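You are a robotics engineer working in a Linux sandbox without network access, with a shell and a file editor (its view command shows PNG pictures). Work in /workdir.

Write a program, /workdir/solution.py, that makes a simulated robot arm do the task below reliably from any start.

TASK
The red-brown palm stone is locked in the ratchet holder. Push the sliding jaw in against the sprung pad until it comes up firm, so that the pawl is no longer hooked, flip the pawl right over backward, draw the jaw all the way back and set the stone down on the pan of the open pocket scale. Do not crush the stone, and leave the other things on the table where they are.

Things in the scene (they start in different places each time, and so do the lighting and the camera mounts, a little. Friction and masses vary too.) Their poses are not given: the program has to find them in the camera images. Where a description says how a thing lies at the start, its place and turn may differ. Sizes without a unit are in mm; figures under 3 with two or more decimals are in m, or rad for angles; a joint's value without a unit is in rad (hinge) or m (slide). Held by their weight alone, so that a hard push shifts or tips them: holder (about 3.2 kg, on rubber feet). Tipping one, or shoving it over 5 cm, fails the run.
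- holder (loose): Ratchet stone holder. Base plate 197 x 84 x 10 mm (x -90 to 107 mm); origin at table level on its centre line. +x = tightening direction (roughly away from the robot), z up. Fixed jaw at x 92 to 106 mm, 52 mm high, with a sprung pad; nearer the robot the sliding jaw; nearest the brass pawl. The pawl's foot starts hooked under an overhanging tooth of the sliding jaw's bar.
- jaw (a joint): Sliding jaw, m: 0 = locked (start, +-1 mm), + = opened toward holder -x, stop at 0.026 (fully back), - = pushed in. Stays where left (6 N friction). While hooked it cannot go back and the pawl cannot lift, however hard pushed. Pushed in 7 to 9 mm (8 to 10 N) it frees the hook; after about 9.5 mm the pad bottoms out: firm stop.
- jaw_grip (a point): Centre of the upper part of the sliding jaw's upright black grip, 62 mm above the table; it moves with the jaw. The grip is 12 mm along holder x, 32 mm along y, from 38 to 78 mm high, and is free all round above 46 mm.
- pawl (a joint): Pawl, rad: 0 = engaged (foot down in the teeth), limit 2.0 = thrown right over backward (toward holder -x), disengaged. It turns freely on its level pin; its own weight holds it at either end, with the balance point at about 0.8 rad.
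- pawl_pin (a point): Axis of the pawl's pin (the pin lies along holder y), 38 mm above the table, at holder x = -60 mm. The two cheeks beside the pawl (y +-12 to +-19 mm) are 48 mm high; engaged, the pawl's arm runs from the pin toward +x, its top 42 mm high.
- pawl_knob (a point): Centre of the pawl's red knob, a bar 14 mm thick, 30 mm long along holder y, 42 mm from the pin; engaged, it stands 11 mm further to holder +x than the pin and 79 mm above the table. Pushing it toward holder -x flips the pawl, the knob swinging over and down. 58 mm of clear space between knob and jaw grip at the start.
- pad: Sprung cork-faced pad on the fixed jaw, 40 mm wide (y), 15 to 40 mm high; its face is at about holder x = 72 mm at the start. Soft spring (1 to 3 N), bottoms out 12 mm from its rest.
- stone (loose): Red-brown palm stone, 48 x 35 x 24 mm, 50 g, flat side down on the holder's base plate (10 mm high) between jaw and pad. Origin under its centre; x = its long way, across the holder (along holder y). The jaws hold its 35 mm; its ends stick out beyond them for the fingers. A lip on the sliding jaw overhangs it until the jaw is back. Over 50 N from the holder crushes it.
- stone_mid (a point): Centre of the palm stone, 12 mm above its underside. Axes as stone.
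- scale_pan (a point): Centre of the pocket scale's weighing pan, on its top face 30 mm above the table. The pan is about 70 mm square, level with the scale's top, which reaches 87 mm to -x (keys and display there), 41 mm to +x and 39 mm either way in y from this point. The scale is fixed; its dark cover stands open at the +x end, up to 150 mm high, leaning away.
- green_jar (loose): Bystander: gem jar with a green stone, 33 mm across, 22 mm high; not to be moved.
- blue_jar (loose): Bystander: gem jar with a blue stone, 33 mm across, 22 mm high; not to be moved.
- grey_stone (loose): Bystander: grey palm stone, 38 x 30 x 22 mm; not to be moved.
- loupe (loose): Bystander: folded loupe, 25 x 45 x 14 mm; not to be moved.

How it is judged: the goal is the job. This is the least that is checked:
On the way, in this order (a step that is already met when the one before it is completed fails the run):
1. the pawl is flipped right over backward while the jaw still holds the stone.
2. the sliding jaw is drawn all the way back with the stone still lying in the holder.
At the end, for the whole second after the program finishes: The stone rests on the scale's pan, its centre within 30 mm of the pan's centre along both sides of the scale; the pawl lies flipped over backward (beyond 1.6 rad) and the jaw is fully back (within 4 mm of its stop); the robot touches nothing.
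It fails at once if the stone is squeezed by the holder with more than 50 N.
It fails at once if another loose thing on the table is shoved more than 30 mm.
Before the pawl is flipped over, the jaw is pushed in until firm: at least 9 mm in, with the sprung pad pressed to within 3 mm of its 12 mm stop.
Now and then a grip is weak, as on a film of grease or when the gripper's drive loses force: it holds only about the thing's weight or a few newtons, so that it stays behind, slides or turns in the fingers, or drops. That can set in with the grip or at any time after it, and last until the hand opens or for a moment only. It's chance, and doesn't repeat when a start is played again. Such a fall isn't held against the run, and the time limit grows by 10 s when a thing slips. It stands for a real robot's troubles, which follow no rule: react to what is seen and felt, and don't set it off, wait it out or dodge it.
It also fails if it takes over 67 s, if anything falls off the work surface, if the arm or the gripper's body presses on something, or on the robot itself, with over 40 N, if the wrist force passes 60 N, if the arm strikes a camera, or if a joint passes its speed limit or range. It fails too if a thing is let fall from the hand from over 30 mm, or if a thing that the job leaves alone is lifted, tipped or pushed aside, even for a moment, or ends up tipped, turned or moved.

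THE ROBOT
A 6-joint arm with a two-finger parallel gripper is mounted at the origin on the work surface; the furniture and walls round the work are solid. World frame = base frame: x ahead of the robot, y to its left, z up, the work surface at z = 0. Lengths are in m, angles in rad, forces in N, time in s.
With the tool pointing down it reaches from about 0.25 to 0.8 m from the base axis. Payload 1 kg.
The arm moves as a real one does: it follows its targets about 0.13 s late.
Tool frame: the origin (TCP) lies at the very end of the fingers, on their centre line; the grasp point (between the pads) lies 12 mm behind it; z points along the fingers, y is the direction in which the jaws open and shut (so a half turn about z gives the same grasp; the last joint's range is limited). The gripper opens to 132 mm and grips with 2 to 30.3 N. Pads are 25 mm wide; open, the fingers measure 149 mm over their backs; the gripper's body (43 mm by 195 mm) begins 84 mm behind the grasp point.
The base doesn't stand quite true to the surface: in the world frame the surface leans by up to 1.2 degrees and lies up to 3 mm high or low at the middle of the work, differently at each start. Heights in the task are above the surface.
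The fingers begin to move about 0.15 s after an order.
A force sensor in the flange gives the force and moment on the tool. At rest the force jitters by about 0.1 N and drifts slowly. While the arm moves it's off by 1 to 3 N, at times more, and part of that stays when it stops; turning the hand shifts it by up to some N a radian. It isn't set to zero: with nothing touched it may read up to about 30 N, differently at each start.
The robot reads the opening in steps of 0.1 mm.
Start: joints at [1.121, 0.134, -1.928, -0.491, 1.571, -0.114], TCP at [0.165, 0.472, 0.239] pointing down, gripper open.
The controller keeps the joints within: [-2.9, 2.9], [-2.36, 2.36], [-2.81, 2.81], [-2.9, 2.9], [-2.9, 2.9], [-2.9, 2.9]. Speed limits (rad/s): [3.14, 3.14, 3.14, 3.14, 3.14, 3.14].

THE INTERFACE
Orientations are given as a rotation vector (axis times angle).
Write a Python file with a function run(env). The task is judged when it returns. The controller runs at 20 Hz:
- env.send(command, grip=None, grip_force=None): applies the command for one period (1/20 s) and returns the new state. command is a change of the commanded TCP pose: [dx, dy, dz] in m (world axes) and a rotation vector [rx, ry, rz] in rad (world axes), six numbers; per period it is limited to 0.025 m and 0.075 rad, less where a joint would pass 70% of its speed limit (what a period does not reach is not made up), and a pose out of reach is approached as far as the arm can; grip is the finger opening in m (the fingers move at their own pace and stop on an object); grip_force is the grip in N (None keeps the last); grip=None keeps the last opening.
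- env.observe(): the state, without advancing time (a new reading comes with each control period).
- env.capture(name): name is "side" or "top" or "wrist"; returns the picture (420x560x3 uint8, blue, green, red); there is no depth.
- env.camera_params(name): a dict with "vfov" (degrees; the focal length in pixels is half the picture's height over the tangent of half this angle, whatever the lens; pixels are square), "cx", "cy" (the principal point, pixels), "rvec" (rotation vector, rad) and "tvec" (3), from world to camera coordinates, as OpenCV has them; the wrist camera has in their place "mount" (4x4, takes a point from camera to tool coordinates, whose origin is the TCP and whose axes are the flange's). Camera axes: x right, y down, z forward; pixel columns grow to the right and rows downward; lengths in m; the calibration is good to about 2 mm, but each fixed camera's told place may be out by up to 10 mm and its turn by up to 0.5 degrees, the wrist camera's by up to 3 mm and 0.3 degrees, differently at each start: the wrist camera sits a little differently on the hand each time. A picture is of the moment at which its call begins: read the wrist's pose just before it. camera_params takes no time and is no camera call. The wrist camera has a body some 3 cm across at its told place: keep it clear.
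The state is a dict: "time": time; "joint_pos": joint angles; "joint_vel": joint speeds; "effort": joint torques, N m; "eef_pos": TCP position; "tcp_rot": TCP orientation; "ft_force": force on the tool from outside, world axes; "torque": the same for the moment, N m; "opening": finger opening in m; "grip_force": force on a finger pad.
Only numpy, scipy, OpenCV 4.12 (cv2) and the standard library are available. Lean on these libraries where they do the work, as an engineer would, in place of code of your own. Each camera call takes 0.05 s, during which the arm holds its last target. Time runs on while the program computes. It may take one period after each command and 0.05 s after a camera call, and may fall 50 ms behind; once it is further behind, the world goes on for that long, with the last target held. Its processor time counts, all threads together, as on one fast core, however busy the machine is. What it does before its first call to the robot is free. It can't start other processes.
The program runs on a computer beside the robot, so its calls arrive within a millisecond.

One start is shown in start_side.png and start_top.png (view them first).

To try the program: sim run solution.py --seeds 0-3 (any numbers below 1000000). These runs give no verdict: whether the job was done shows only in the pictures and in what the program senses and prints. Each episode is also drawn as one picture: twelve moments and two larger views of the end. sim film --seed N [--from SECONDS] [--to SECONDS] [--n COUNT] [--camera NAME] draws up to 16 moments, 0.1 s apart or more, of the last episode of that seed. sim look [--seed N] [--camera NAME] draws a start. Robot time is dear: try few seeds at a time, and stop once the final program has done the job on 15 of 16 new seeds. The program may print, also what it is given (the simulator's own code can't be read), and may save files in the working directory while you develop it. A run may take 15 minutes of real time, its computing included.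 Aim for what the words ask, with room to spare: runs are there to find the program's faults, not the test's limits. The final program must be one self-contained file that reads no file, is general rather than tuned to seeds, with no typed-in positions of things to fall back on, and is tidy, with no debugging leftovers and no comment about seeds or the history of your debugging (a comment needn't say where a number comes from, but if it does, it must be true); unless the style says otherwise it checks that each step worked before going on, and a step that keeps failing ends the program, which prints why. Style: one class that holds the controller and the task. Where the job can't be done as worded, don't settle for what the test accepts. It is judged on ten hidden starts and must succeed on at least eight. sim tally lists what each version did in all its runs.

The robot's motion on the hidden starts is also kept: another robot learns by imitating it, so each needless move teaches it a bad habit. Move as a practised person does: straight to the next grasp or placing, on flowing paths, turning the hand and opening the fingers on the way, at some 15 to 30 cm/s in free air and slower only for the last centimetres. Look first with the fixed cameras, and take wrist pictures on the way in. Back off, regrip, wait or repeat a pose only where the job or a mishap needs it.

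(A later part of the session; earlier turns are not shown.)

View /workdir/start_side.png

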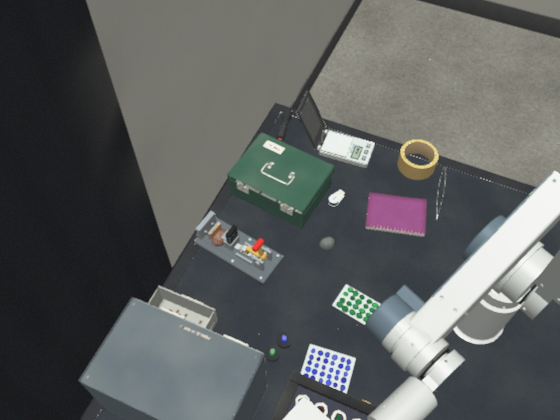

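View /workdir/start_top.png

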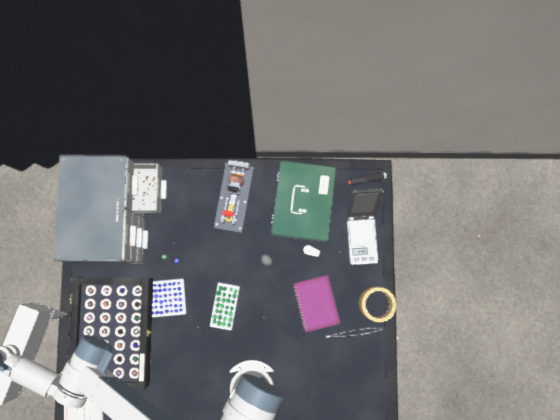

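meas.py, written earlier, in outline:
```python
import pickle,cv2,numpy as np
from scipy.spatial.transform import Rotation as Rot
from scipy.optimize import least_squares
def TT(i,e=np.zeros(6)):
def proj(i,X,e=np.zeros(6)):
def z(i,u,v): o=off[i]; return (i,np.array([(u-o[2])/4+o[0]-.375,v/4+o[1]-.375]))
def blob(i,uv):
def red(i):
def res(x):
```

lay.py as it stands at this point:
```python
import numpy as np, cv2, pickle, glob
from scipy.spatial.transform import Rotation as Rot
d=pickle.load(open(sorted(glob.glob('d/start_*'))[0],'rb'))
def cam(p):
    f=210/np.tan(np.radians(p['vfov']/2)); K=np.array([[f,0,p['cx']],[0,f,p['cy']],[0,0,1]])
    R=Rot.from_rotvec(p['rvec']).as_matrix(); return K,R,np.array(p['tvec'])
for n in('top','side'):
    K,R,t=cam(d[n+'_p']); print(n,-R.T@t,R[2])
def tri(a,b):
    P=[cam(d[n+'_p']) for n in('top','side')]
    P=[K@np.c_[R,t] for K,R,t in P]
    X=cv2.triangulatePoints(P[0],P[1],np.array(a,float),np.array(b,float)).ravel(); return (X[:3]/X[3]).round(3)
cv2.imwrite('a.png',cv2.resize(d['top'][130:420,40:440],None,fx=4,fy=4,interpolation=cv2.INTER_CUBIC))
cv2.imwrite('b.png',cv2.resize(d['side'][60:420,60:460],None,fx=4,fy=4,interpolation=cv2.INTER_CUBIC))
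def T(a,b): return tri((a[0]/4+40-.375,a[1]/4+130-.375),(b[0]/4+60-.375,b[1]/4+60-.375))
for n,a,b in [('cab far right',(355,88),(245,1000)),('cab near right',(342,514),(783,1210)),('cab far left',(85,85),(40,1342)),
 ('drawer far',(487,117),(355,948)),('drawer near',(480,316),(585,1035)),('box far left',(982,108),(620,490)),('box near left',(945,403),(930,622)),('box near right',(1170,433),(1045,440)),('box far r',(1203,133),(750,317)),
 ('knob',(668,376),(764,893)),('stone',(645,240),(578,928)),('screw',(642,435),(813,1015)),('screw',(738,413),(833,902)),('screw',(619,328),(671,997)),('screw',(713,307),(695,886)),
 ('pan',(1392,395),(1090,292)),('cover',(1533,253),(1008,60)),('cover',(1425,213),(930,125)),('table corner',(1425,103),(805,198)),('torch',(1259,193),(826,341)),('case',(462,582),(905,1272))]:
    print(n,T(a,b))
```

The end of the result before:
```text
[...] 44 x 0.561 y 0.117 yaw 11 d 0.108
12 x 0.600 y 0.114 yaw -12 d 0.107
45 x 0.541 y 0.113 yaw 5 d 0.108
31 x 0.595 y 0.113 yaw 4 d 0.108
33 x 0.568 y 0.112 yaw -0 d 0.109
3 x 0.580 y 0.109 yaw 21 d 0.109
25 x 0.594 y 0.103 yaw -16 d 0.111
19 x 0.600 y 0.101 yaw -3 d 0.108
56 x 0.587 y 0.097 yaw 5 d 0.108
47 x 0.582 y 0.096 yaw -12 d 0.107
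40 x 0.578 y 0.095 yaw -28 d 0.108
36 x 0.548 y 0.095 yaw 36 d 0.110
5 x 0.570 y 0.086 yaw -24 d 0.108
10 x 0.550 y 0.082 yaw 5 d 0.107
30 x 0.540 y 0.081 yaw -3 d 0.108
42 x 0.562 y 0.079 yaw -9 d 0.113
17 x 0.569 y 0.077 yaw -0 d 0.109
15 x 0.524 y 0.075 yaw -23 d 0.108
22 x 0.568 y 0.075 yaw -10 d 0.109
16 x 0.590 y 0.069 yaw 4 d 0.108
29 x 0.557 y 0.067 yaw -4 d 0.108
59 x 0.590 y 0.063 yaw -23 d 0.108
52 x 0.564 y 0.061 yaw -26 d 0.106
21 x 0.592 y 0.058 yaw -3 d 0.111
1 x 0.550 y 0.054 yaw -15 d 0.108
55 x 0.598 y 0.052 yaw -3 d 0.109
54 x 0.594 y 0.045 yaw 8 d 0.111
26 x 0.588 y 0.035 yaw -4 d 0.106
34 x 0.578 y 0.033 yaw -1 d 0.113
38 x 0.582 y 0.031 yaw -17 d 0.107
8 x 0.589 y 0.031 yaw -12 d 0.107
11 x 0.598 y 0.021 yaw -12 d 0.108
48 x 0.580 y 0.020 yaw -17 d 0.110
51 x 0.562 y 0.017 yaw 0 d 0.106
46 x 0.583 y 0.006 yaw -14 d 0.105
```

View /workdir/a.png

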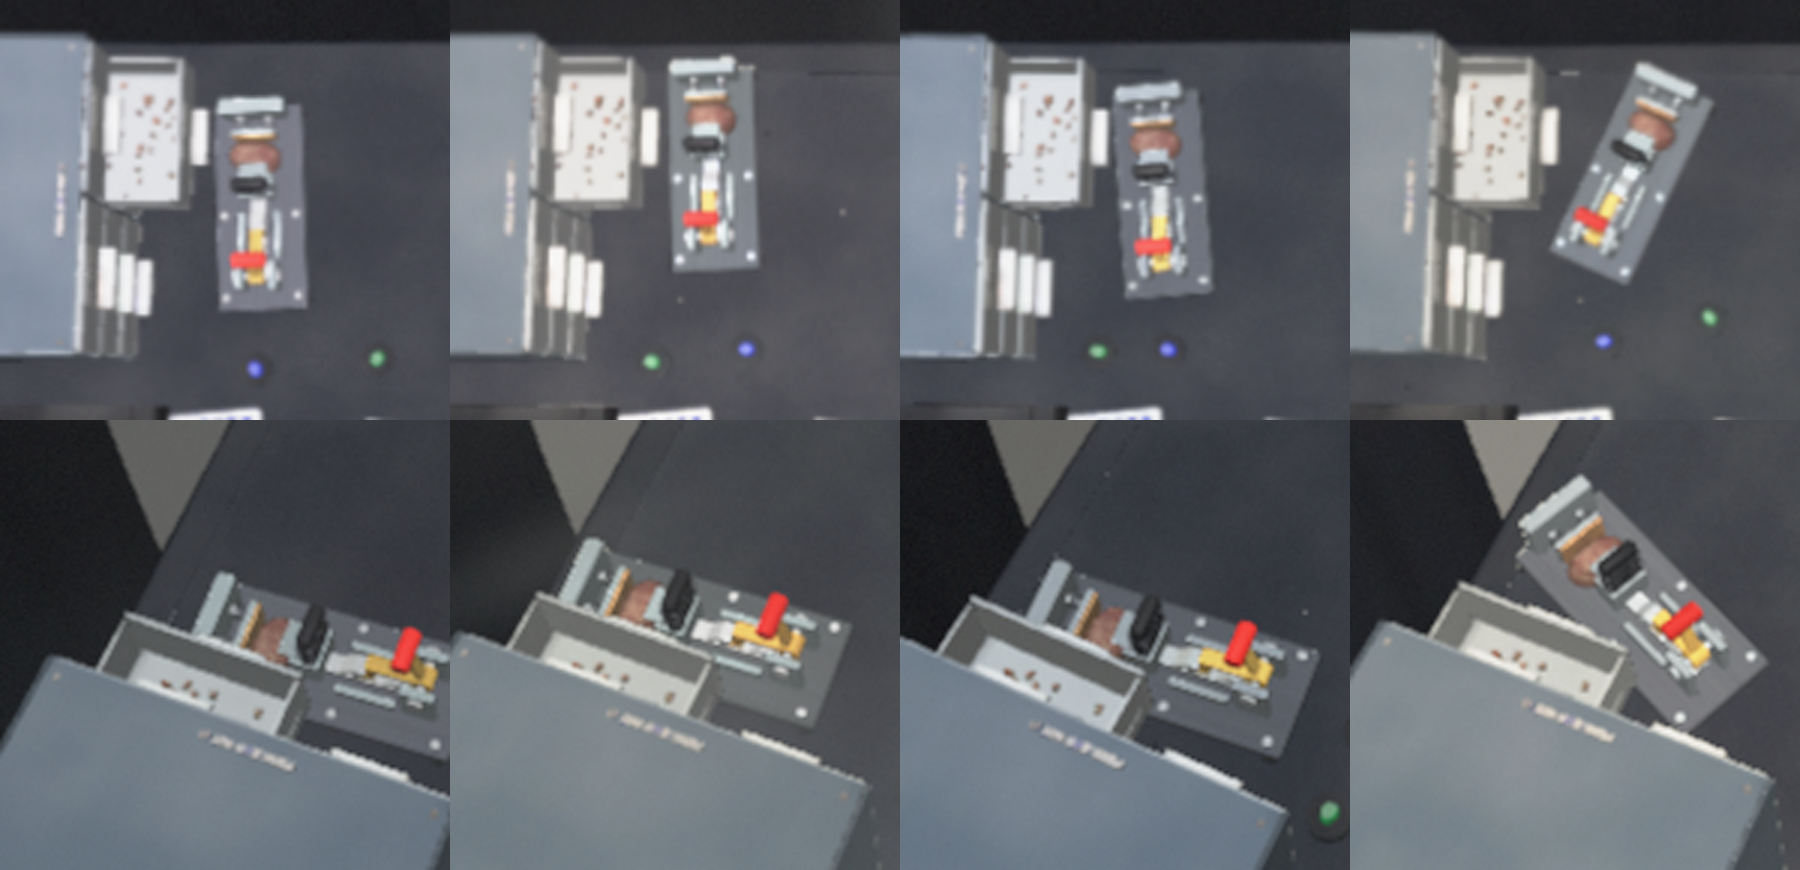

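```bash
cd /workdir; cat > probe2.py <<'E'
import numpy as np, cv2, pickle, time
from scipy.spatial.transform import Rotation as Rot, Slerp
np.set_printoptions(suppress=True,precision=1,linewidth=150)
def down(yaw,roll=0,pitch=0):
    return Rot.from_euler('z',yaw)*Rot.from_euler('x',roll)*Rot.from_euler('y',pitch)*Rot.from_euler('x',np.pi)
def run(env):
    s=env.observe(); st={'p':s['eef_pos'].copy(),'R':Rot.from_rotvec(s['tcp_rot'])}
    log=[];shots=[]
    def to(q,Q,grip=None):
        s=env.send(np.r_[q-st['p'],(Q*st['R'].inv()).as_rotvec()],grip=grip,grip_force=25); st['p']=q;st['R']=Q
        log.append((s,q,Q.as_rotvec())); return s
    def mv(p,T,R=None,grip=None):
        R=st['R'] if R is None else R
        p=np.array(p); p0=st['p'].copy(); R0=st['R']; w=(R*R0.inv()).as_rotvec(); n=int(T*20)
        for i in range(1,n+1):
            u=i/n;u=u**3*(10-15*u+6*u*u)
            to(p0+(p-p0)*u,Rot.from_rotvec(w*u)*R0,grip)
    def wait(k):
        for i in range(k): s=to(st['p'],st['R'])
        return s
    def shot(k=4):
        wait(k)
        s=env.observe(); shots.append((s,env.capture('wrist'),env.camera_params('wrist'),env.capture('side')))
        pickle.dump((shots,log),open('/workdir/d/p2.pkl','wb'))
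    def touch(name,d,dist,v,F,verbose=False):
        f0=wait(4)['ft_force']; d=np.array(d,float)
        for i in range(int(dist/v*20)):
            s=to(st['p']+d*v/20,st['R'])
            if verbose: print('  ',(s['eef_pos']-O)@RH*1000,(st['p']-O)@RH*1000,(s['ft_force']-f0)@RH)
            if np.linalg.norm(s['ft_force']-f0)>F: break
        print(name,'W',s['eef_pos']*1000,'H',(s['eef_pos']-O)@RH*1000,s['ft_force']-f0)
        if verbose:
            for i in range(4):
                s=wait(1); print('  ',(s['eef_pos']-O)@RH*1000,(st['p']-O)@RH*1000,(s['ft_force']-f0)@RH)
    y=0.2354; O=np.array([0.4967,0.1446,0.004]); RH=Rot.from_euler('z',y).as_matrix()
    H=lambda x,y,z:O+RH@np.array([x,y,z])/1000
    mv([0.36,0.15,0.24],1.8,down(0),grip=0)
    mv([0.55,0.256,0.16],1.4); mv([0.55,0.256,0.138],.5)
    touch('rim',[0,0,-1],0.03,0.012,2); mv([0.55,0.256,0.15],.4); shot(0)
    mv([0.55,0.225,0.15],.5); mv([0.55,0.225,0.115],.6)
    touch('front',[0,1,0],0.035,0.012,2); mv([0.55,0.225,0.115],.4); mv([0.55,0.2,0.12],.4)
    mv(H(-12,0,100),.8,down(y)); shot(); mv(H(-8,0,62),.6)
    touch('push',RH[:,0],0.028,0.010,16,True); mv(st['p']-RH[:,0]*.004,.3); shot()
    mv(H(-30,0,66),.6); mv(H(-102,0,66),1.0); shot(); mv(H(-102,0,105),.6); mv(H(-30,0,105),.7); shot()
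    mv(H(58,0,95),.8); mv(H(58,0,60),.6)
    touch('back',-RH[:,0],0.055,0.02,13,True); mv(st['p']+RH[:,0]*.005,.3); shot()
    mv(H(40,0,60),.5,grip=0.064); shot(8)
    mv(H(40,0,100),.5,grip=0); mv(H(-15,-30,100),.8); mv(H(-25,-34,20),1.0); touch('plate',[0,0,-1],0.02,0.01,2); mv(H(-25,-34,100),.8); shot()
E
sim run probe2.py --seeds 0; python3 -c "
import pickle,cv2,numpy as np
s,l=pickle.load(open('d/p2.pkl','rb'))
im=[x[1] for x in s]; im+=[s[0][3]]+[im[0]*0]*8
cv2.imwrite('a.png',np.vstack([np.hstack(im[i:i+3]) for i in (0,3,6)]))"
```

View /workdir/a.png

```text
seed 0: stopped at 5.00 s: the program stopped with an error, or used up its computing time (5.0 s)
  peaks (forces smoothed over 0.04 s; joint_speed as a share of its limit): {'wrist_N': 12.06, 'joint_speed': 0.31}
  printed:
    Traceback (most recent call last):
      File "/workdir/probe2.py", line 39, in run
        touch('rim',[0,0,-1],0.03,0.012,2); mv([0.55,0.256,0.15],.4); shot(0)
                                                                      ~~~~^^^
      File "/workdir/probe2.py", line 22, in shot
        wait(k)
        ~~~~^^^
      File "/workdir/probe2.py", line 20, in wait
        return s
               ^
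    UnboundLocalError: cannot access local variable 's' where it is not associated with a value
    rim W [550.4 256.6 132.2] H [ 78.3  96.4 128.2] [-3.3 -0.6  5.7]
seed 0 drawn, picture: /workdir/pics/film_5_0.png
1 run
Traceback (most recent call last):
  File "<string>", line 3, in <module>
    s,l=pickle.load(open('d/p2.pkl','rb'))
                    ~~~~^^^^^^^^^^^^^^^^^
FileNotFoundError: [Errno 2] No such file or directory: 'd/p2.pkl'
```

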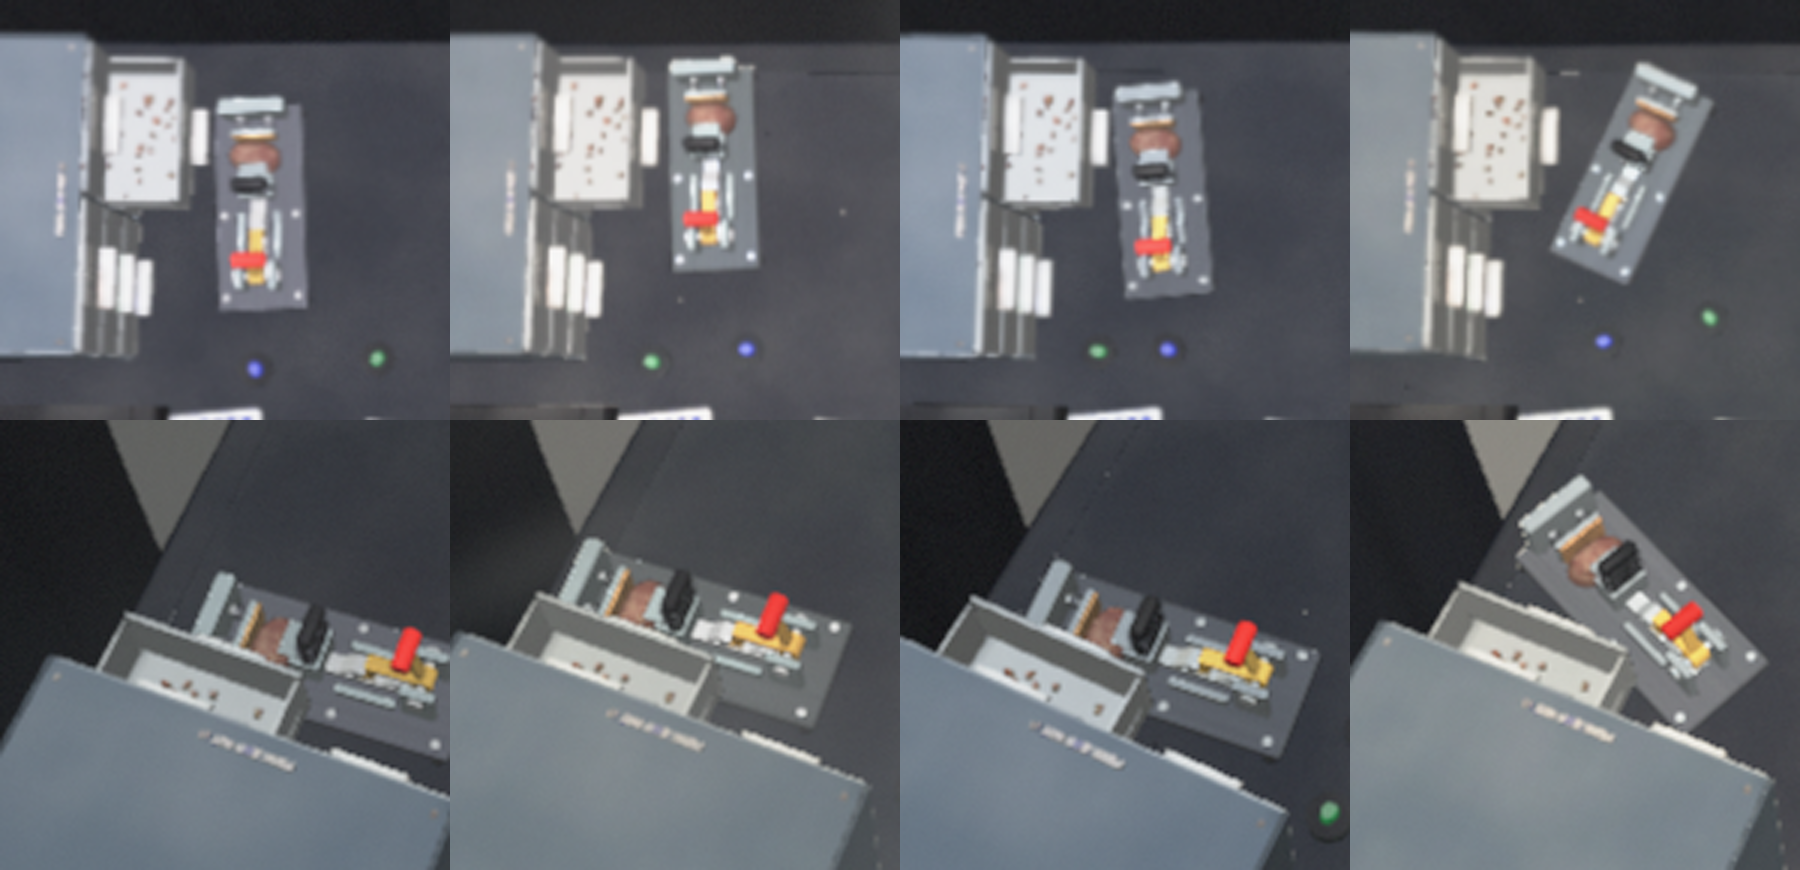

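```bash
cd /workdir; python3 - <<'E'
s=open('probe2.py').read()
s=s.replace("""    mv([0.55,0.256,0.16],1.4); mv([0.55,0.256,0.138],.5)
    touch('rim',[0,0,-1],0.03,0.012,2); mv([0.55,0.256,0.15],.4); shot(0)
    mv([0.55,0.225,0.15],.5); mv([0.55,0.225,0.115],.6)
    touch('front',[0,1,0],0.035,0.012,2); mv([0.55,0.225,0.115],.4); mv([0.55,0.2,0.12],.4)
""","""    mv([0.55,0.215,0.122],1.5); shot()
    touch('front',[0,1,0],0.035,0.02,2); mv([0.55,0.2,0.122],.5)
""")
open('probe2.py','w').write(s)
E
sim run probe2.py --seeds 0; python3 -c "
import pickle,cv2,numpy as np
s,l=pickle.load(open('d/p2.pkl','rb'))
im=[x[1] for x in s]; im+=[s[-2][3]]+[im[0]*0]*8
cv2.imwrite('c.png',np.vstack([np.hstack(im[i:i+3]) for i in (0,3,6)]))"
```

View /workdir/c.png

```text
seed 0: ran (26.6 s)
  peaks (forces smoothed over 0.04 s; joint_speed as a share of its limit): {'wrist_N': 25.62, 'joint_speed': 0.31}
  printed:
    front W [550.3 244.4 122.9] H [ 75.4  84.6 118.9] [-3.7 -5.3  4.6]
       [-7.8  0.5 63.1] [-7.5  0.  62. ] [-0.5 -0.3 -0.1]
       [-7.8  0.5 63.1] [-7.  0. 62.] [-0.5 -0.1 -0.2]
       [-7.8  0.5 63.1] [-6.5  0.  62. ] [-0.2 -0.2  0.1]
       [-7.8  0.5 62.8] [-6.  0. 62.] [-0.5 -0.1  0.3]
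       [-7.9  0.5 62.4] [-5.5  0.  62. ] [-0.2  0.2 -0.3]
       [-7.4  0.5 62.3] [-5.  0. 62.] [0.  0.2 0.4]
       [-6.5  0.4 62.4] [-4.5  0.  62. ] [-0.7 -0.2  0.2]
       [-5.6  0.4 62.6] [-4.  0. 62.] [-0.7 -0.5  0.2]
       [-4.8  0.3 62.7] [-3.5  0.  62. ] [-1.  -0.9  0.6]
       [-4.1  0.3 62.8] [-3.  0. 62.] [-0.6 -0.5  0.1]
       [-3.6  0.3 62.8] [-2.5  0.  62. ] [-1.3 -0.8  0.9]
       [-3.   0.2 62.8] [-2.  0. 62.] [-1.1 -0.7  0.3]
       [-2.5  0.2 62.9] [-1.5  0.  62. ] [-0.9 -0.2  0.6]
       [-1.9  0.2 62.9] [-1.  0. 62.] [-0.3 -0.3  0.1]
       [-1.4  0.1 62.9] [-0.5  0.  62. ] [-0.9 -0.2 -0.1]
       [-0.9  0.1 62.9] [ 0.  0. 62.] [-0.7 -0.6  0. ]
       [-0.3  0.1 62.9] [ 0.5  0.  62. ] [-0.9 -1.  -0.2]
       [ 0.2  0.  62.9] [ 1.  0. 62.] [-0.8 -0.5  0.1]
       [ 0.7 -0.  62.9] [ 1.5  0.  62. ] [-0.7 -0.3 -0.2]
       [ 1.2 -0.  62.9] [ 2.  0. 62.] [-0.5 -0.5 -0. ]
       [ 1.7 -0.1 62.9] [ 2.5  0.  62. ] [-0.8 -0.2 -0.2]
       [ 2.2 -0.1 62.9] [ 3.  0. 62.] [-1.1 -0.4 -0.3]
       [ 2.7 -0.1 62.9] [ 3.5  0.  62. ] [-1.6 -0.3  0.1]
       [ 3.2 -0.2 62.9] [ 4.  0. 62.] [-1.2 -0.7  0.2]
       [ 3.7 -0.2 62.9] [ 4.5  0.  62. ] [-1.4 -0.9 -0.2]
       [ 4.2 -0.2 62.9] [ 5.  0. 62.] [-1.2 -0.3 -0.1]
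       [ 4.4 -0.2 62.8] [ 5.5  0.  62. ] [-7.  -0.4  5.6]
       [ 4.6 -0.2 62.8] [ 6.  0. 62.] [-8.1 -0.3  6.5]
       [ 5.  -0.2 62.8] [ 6.5  0.  62. ] [-8.3 -0.2  6.7]
       [ 5.4 -0.2 62.8] [ 7.  0. 62.] [-8.2 -0.3  6.5]
       [ 5.9 -0.2 62.8] [ 7.5  0.  62. ] [-7.8 -0.1  6.4]
       [ 6.4 -0.2 62.8] [ 8.  0. 62.] [-8.2  0.1  6.5]
       [ 6.9 -0.2 62.8] [ 8.5  0.  62. ] [-8.5  0.4  6.5]
       [ 7.4 -0.3 62.8] [ 9.  0. 62.] [-8.7  0.4  6.3]
       [ 7.9 -0.3 62.8] [ 9.5  0.  62. ] [-8.6  0.5  6.7]
       [ 8.4 -0.3 62.8] [10.  0. 62.] [-8.6  0.4  7.3]
       [ 8.9 -0.3 62.8] [10.5  0.  62. ] [-9.1  0.2  7.3]
       [ 9.4 -0.3 62.8] [11.  0. 62.] [-9.1  0.5  7.2]
       [ 9.8 -0.3 62.8] [11.5  0.  62. ] [-9.5  0.5  7.2]
       [10.3 -0.3 62.8] [12.  0. 62.] [-9.1  1.2  7.2]
       [10.8 -0.3 62.8] [12.5  0.  62. ] [-9.   1.2  8.2]
       [11.3 -0.3 62.8] [13.  0. 62.] [-9.7  1.6  7.8]
       [11.8 -0.3 62.8] [13.5  0.  62. ] [-9.6  1.4  8.3]
       [12.3 -0.3 62.8] [14.  0. 62.] [-9.8  1.4  7.9]
       [12.8 -0.3 62.8] [14.5  0.  62. ] [-10.2   2.    7.8]
       [13.3 -0.3 62.8] [15.  0. 62.] [-9.9  2.   8.5]
       [13.7 -0.3 62.8] [15.5  0.  62. ] [-9.6  2.4  8.1]
       [14.2 -0.3 62.8] [16.  0. 62.] [-10.1   2.2   8.1]
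       [14.7 -0.3 62.8] [16.5  0.  62. ] [-10.6   2.5   8.6]
       [15.2 -0.3 62.8] [17.  0. 62.] [-10.2   2.1   8.7]
       [15.7 -0.3 62.8] [17.5  0.  62. ] [-10.4   1.4   8.4]
       [16.2 -0.3 62.8] [18.  0. 62.] [-10.6   1.7   8.6]
       [16.7 -0.3 62.8] [18.5  0.  62. ] [-10.5   2.    8.3]
       [17.1 -0.3 62.7] [19.  0. 62.] [-13.4   1.8  11.7]
    push W [513.4 148.3  66.7] H [17.1 -0.3 62.7] [-13.4  -1.3  11.7]
       [17.3 -0.3 62.7] [19.  0. 62.] [-16.    1.6  13.8]
       [17.5 -0.3 62.7] [19.  0. 62.] [-17.3   1.3  15.4]
       [17.6 -0.3 62.7] [19.  0. 62.] [-18.1   1.3  15.7]
       [17.6 -0.3 62.7] [19.  0. 62.] [-18.    1.3  15.4]
       [58.6  0.5 60.9] [57. -0. 60.] [ 0.4  0.2 -0.2]
       [58.5  0.5 60.8] [56. -0. 60.] [ 0.9  0.3 -0.1]
       [57.7  0.5 60.2] [55.  0. 60.] [0.8 0.7 0.1]
       [56.4  0.6 59.2] [54.  0. 60.] [0.7 0.1 0.2]
       [54.9  0.7 58.3] [53.  0. 60.] [ 0.7  0.3 -0.4]
       [53.7  0.7 58.1] [52.  0. 60.] [ 0.5  0.4 -0.6]
       [53.   0.8 58.5] [51.  0. 60.] [ 3.4  0.5 -3.2]
       [52.3  0.8 59.1] [50.  0. 60.] [ 4.4 -0.1 -3.4]
       [51.6  0.8 59.6] [49.  0. 60.] [ 4.3  0.1 -3.2]
       [50.7  0.9 60. ] [48.  0. 60.] [ 5.2 -0.4 -3.5]
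       [49.7  0.9 60.3] [47.  0. 60.] [ 4.6 -1.  -4.1]
       [48.7  1.  60.5] [46.  0. 60.] [ 4.8 -1.1 -3.9]
       [47.8  1.  60.6] [45.  0. 60.] [ 5.2 -1.1 -3.7]
       [46.8  1.1 60.7] [44.  0. 60.] [ 5.7 -0.8 -3.9]
       [45.8  1.1 60.8] [43.  0. 60.] [ 4.8 -1.2 -4.3]
       [44.8  1.1 60.9] [42.  0. 60.] [ 5.7 -1.7 -4.8]
       [43.8  1.1 60.9] [41.  0. 60.] [ 5.1 -1.4 -5. ]
       [42.8  1.2 60.9] [40.  0. 60.] [ 5.6 -2.  -5.4]
       [41.8  1.2 60.9] [39.  0. 60.] [ 6.3 -2.4 -5.8]
       [40.8  1.2 60.9] [38.  0. 60.] [ 5.8 -2.5 -5.4]
       [39.9  1.2 60.9] [37.  0. 60.] [ 6.6 -2.9 -6.4]
       [38.9  1.2 60.9] [36.  0. 60.] [ 6.6 -3.2 -6.3]
       [37.9  1.2 60.9] [35.  0. 60.] [ 7.2 -2.9 -7. ]
       [37.   1.3 61. ] [34.  0. 60.] [ 6.8 -2.7 -6.5]
       [36.1  1.3 61.1] [33.  0. 60.] [ 6.9 -2.7 -6.6]
       [35.1  1.3 61.1] [32.  0. 60.] [ 6.8 -2.8 -6. ]
       [34.1  1.4 61.1] [31.  0. 60.] [ 6.8 -2.8 -6. ]
       [33.1  1.4 61.1] [30.  0. 60.] [ 7.1 -2.7 -5.3]
       [32.1  1.4 61.1] [29.  0. 60.] [ 7.2 -2.8 -6.1]
       [31.2  1.5 61.2] [28.  0. 60.] [ 7.3 -2.6 -5.6]
       [30.2  1.5 61.2] [27.  0. 60.] [ 7.3 -3.2 -5.2]
       [29.2  1.5 61.2] [26.  0. 60.] [ 7.3 -3.2 -5. ]
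       [28.2  1.5 61.2] [25.  0. 60.] [ 7.4 -2.9 -5. ]
       [27.2  1.5 61.2] [24.  0. 60.] [ 7.1 -3.  -5.4]
       [26.2  1.5 61.2] [23.  0. 60.] [ 7.3 -2.9 -5.6]
       [25.2  1.5 61.2] [22.  0. 60.] [ 6.7 -3.1 -6.1]
       [24.2  1.5 61.2] [21.  0. 60.] [ 6.4 -3.1 -5.6]
       [23.2  1.5 61.2] [20.  0. 60.] [ 7.9 -3.4 -5.4]
       [22.2  1.5 61.2] [19.  0. 60.] [ 7.1 -3.2 -5.7]
       [21.2  1.5 61.2] [18.  0. 60.] [ 7.4 -3.  -5.6]
       [20.2  1.5 61.2] [17.  0. 60.] [ 6.7 -3.  -5.3]
       [19.2  1.5 61.2] [16.  0. 60.] [ 6.8 -3.2 -5.3]
       [18.2  1.5 61.2] [15.  0. 60.] [ 7.1 -2.5 -5.2]
       [17.2  1.5 61.2] [14.  0. 60.] [ 6.6 -2.5 -5.4]
       [16.2  1.5 61.2] [13.  0. 60.] [ 7.1 -2.3 -6.3]
       [15.2  1.5 61.2] [12.  0. 60.] [ 7.3 -2.9 -6. ]
       [14.4  1.5 61.3] [11.  0. 60.] [ 10.8  -1.7 -10.5]
    back W [510.4 149.4  65.3] H [14.4  1.5 61.3] [ 10.9   0.9 -10.5]
       [13.6  1.6 61.3] [11.  0. 60.] [11.2 -0.3 -9.6]
       [12.7  1.7 61.3] [11.  0. 60.] [10.2 -0.5 -7.8]
       [12.3  1.7 61.3] [11.  0. 60.] [10.4 -0.8 -8.6]
       [12.1  1.7 61.3] [11.  0. 60.] [10.7 -0.7 -8.7]
    plate W [480.  106.3  14.5] H [-25.2 -33.4  10.5] [-7.8 -1.4 12.7]
seed 0 drawn, picture: /workdir/pics/film_6_0.png
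1 run
```

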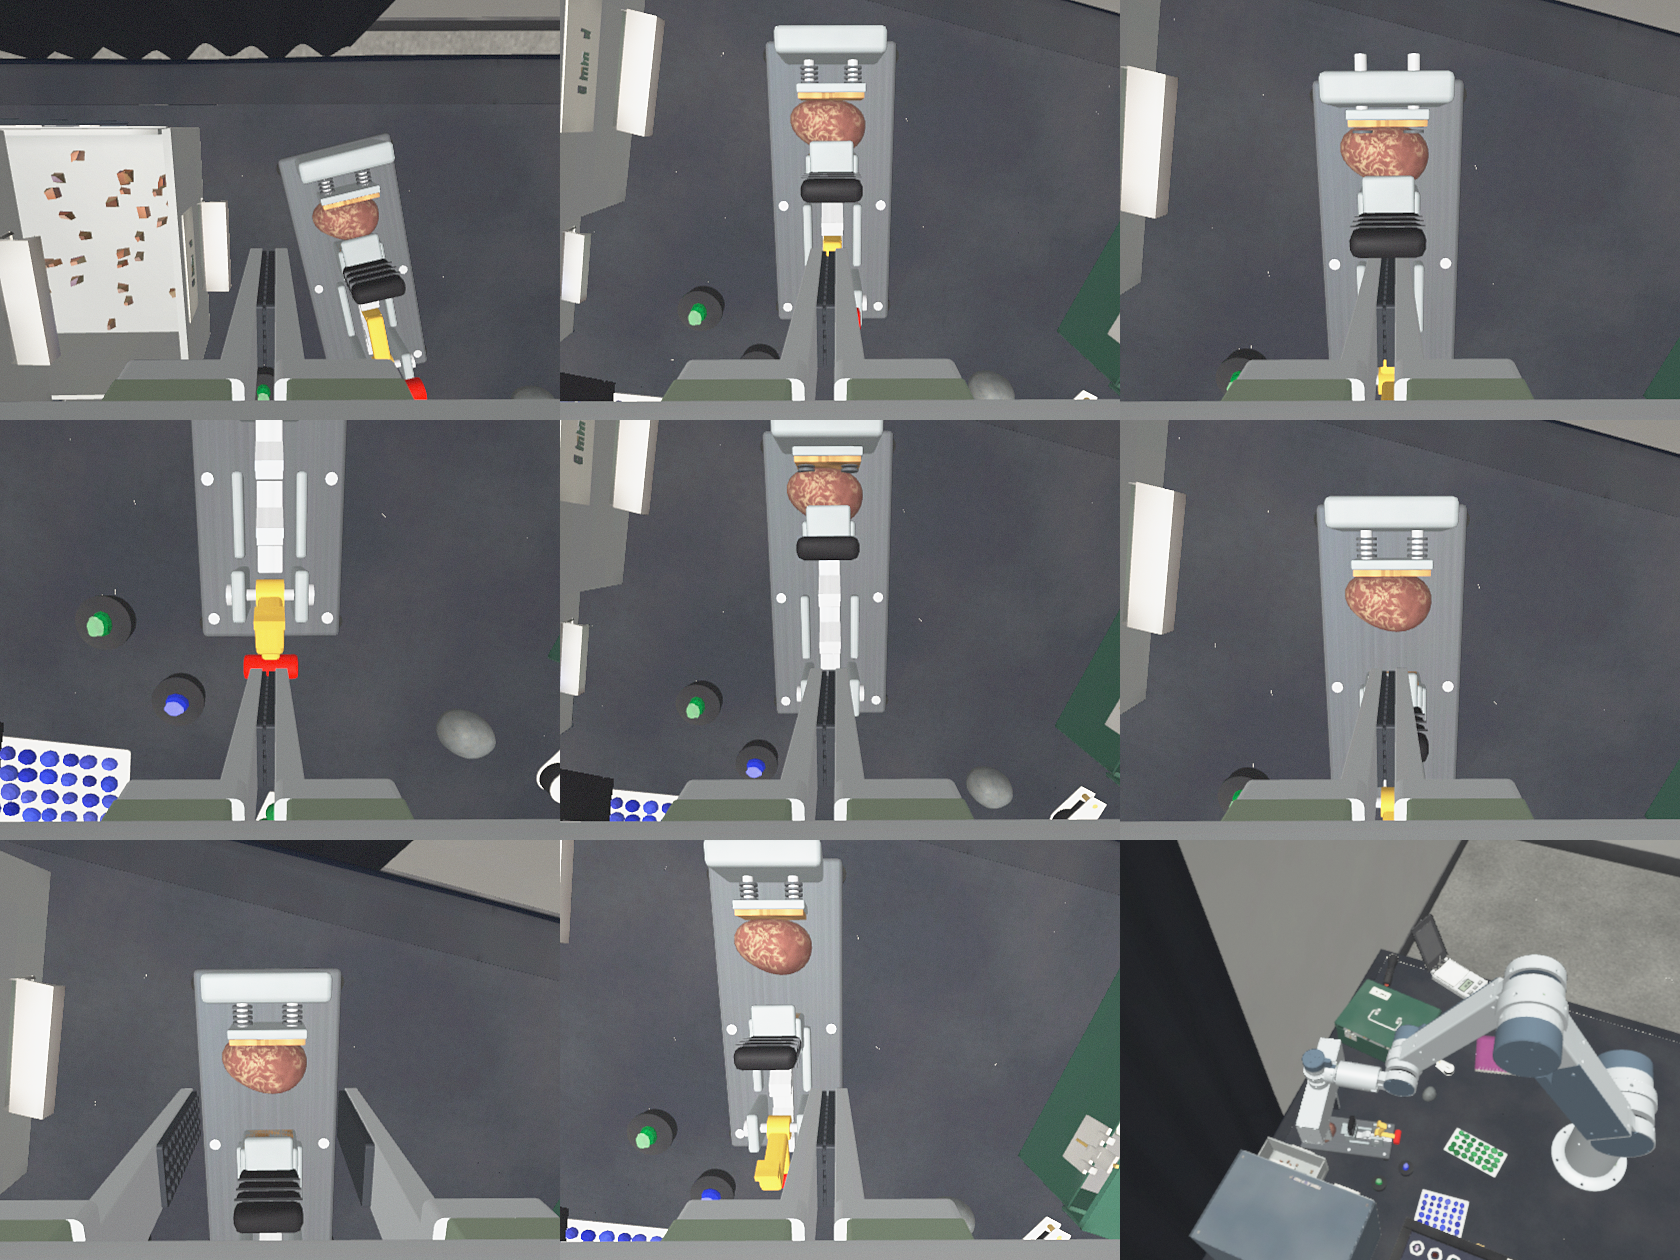

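```bash
cd /workdir; cat > meas2.py <<'E'
import meas as M, pickle, numpy as np, cv2
from meas import *
print('-----')
S2,L2=pickle.load(open('d/p2.pkl','rb')); n0=len(S); S+=[x[:3] for x in S2]
def bp(i,uv,z):
    T=TT(i,e); r=T[:3,:3]@np.r_[(uv-c)/f,1]; return T[:3,3]+r*(z-T[2,3])/r[2]
for k in range(len(S2)):
    print(k,((S2[k][0]['eef_pos']-O)@R*1000),[((bp(n0+k,blob(n0+k,proj(n0+k,P[j],e))[1],P[j][2])-P[j])@R*1000)[:2] for j in (0,1)])
def ortho(i,z,x0,x1,y0,y1,res,yaw=0,org=(0,0)):
    X,Y=np.meshgrid(np.arange(x1,x0,-res),np.arange(y1,y0,-res),indexing='ij'); cs,sn=np.cos(yaw),np.sin(yaw)
    W=np.stack([org[0]+cs*X-sn*Y,org[1]+sn*X+cs*Y,X*0+z],-1); T=TT(i,e); x=(W-T[:3,3])@T[:3,:3]; uv=(f*x[...,:2]/x[...,2:]+c).astype(np.float32)
    return cv2.remap(S[i][1],uv,None,cv2.INTER_CUBIC)
def lcd(i):
    a=S[i][1].astype(int); m=((a[...,1]-a[...,0]>15)&(a[...,1]-a[...,2]>5)&(a[...,2]>140)).astype(np.uint8); n,l,st,ce=cv2.connectedComponentsWithStats(m); k=1+st[1:,4].argmax(); h=cv2.convexHull(np.argwhere(l==k)[:,::-1].astype(np.int32)); m=cv2.moments(h); return i,np.array([m['m10'],m['m01']])/m['m00']
tri('lcd',[lcd(8),lcd(9)])
tri('box corner',[A(8,1408,1066),A(9,63,1555)])
tri('cab corner',[A(0,3,177),A(4,560,648)])
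tri('cab front bottom near',[A(0,129,152),A(5,1285,620),A(4,728,673),A(6,176,1131)])
tri('top handle',[A(4,574,520),A(6,43,1024)])
tri('mid handle',[A(1,718,108),A(4,704,544),A(6,163,1039),A(2,1221,102)])
tri('drawer far',[A(6,107,914),A(10,163,130)])
if __name__=='__main__':
    cv2.imwrite('c.png',np.hstack([ortho(i,0.031,-.11,.09,-.07,.07,.00025,-.32,(.44,-.365)) for i in (8,9)]))
E
python3 meas2.py | sed -n '/-----/,$p'
```

View /workdir/c.png

View /workdir/pics/film_6_0.png

```text
-----
0 [ 68.7  56.9 118.5] [array([0.1, 0. ]), array([ 0.3, -0. ])]
1 [-10.7   1.6 101.1] [array([0.2, 0. ]), array([ 0.2, -0.1])]
2 [17.2  0.2 61.9] [array([ 0.1, -0. ]), array([ 0.2, -0. ])]
3 [-100.8    1.    66.9] [array([ 0.2, -0.1]), array([ 0., -0.])]
4 [-29.6   0.  106.2] [array([0.2, 0. ]), array([ 0.2, -0. ])]
5 [16.4  2.3 62.5] [array([-1.7,  0.3]), array([-1.5,  0.1])]
6 [40.7 -0.1 60.6] [array([-1.7,  0.2]), array([-1.6,  0. ])]
7 [-25.4 -32.7  98.7] [array([-1.6,  0.4]), array([-1.8,  0.2])]
lcd W [ 391.8 -337.2   32.6] H [-213.9 -443.8   32. ] 0.0
box corner W [ 415.7 -207.8   79.4] H [-160.6 -323.1   77.8] 2.3
cab corner W [356.1 364.2 146.2] H [-85.2 247.5 140. ] 38.7
cab front bottom near W [355.9 315.2  13.4] H [-96.7 198.8   7.6] 1.3
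top handle W [523.6 308.7 152.1] H [ 64.8 154.5 146.8] 2.2
mid handle W [527.  236.3  96. ] H [51.3 82.9 91.3] 2.7
drawer far W [614.8 256.  129.7] H [141.2  81.8 125.1] 0.0
```

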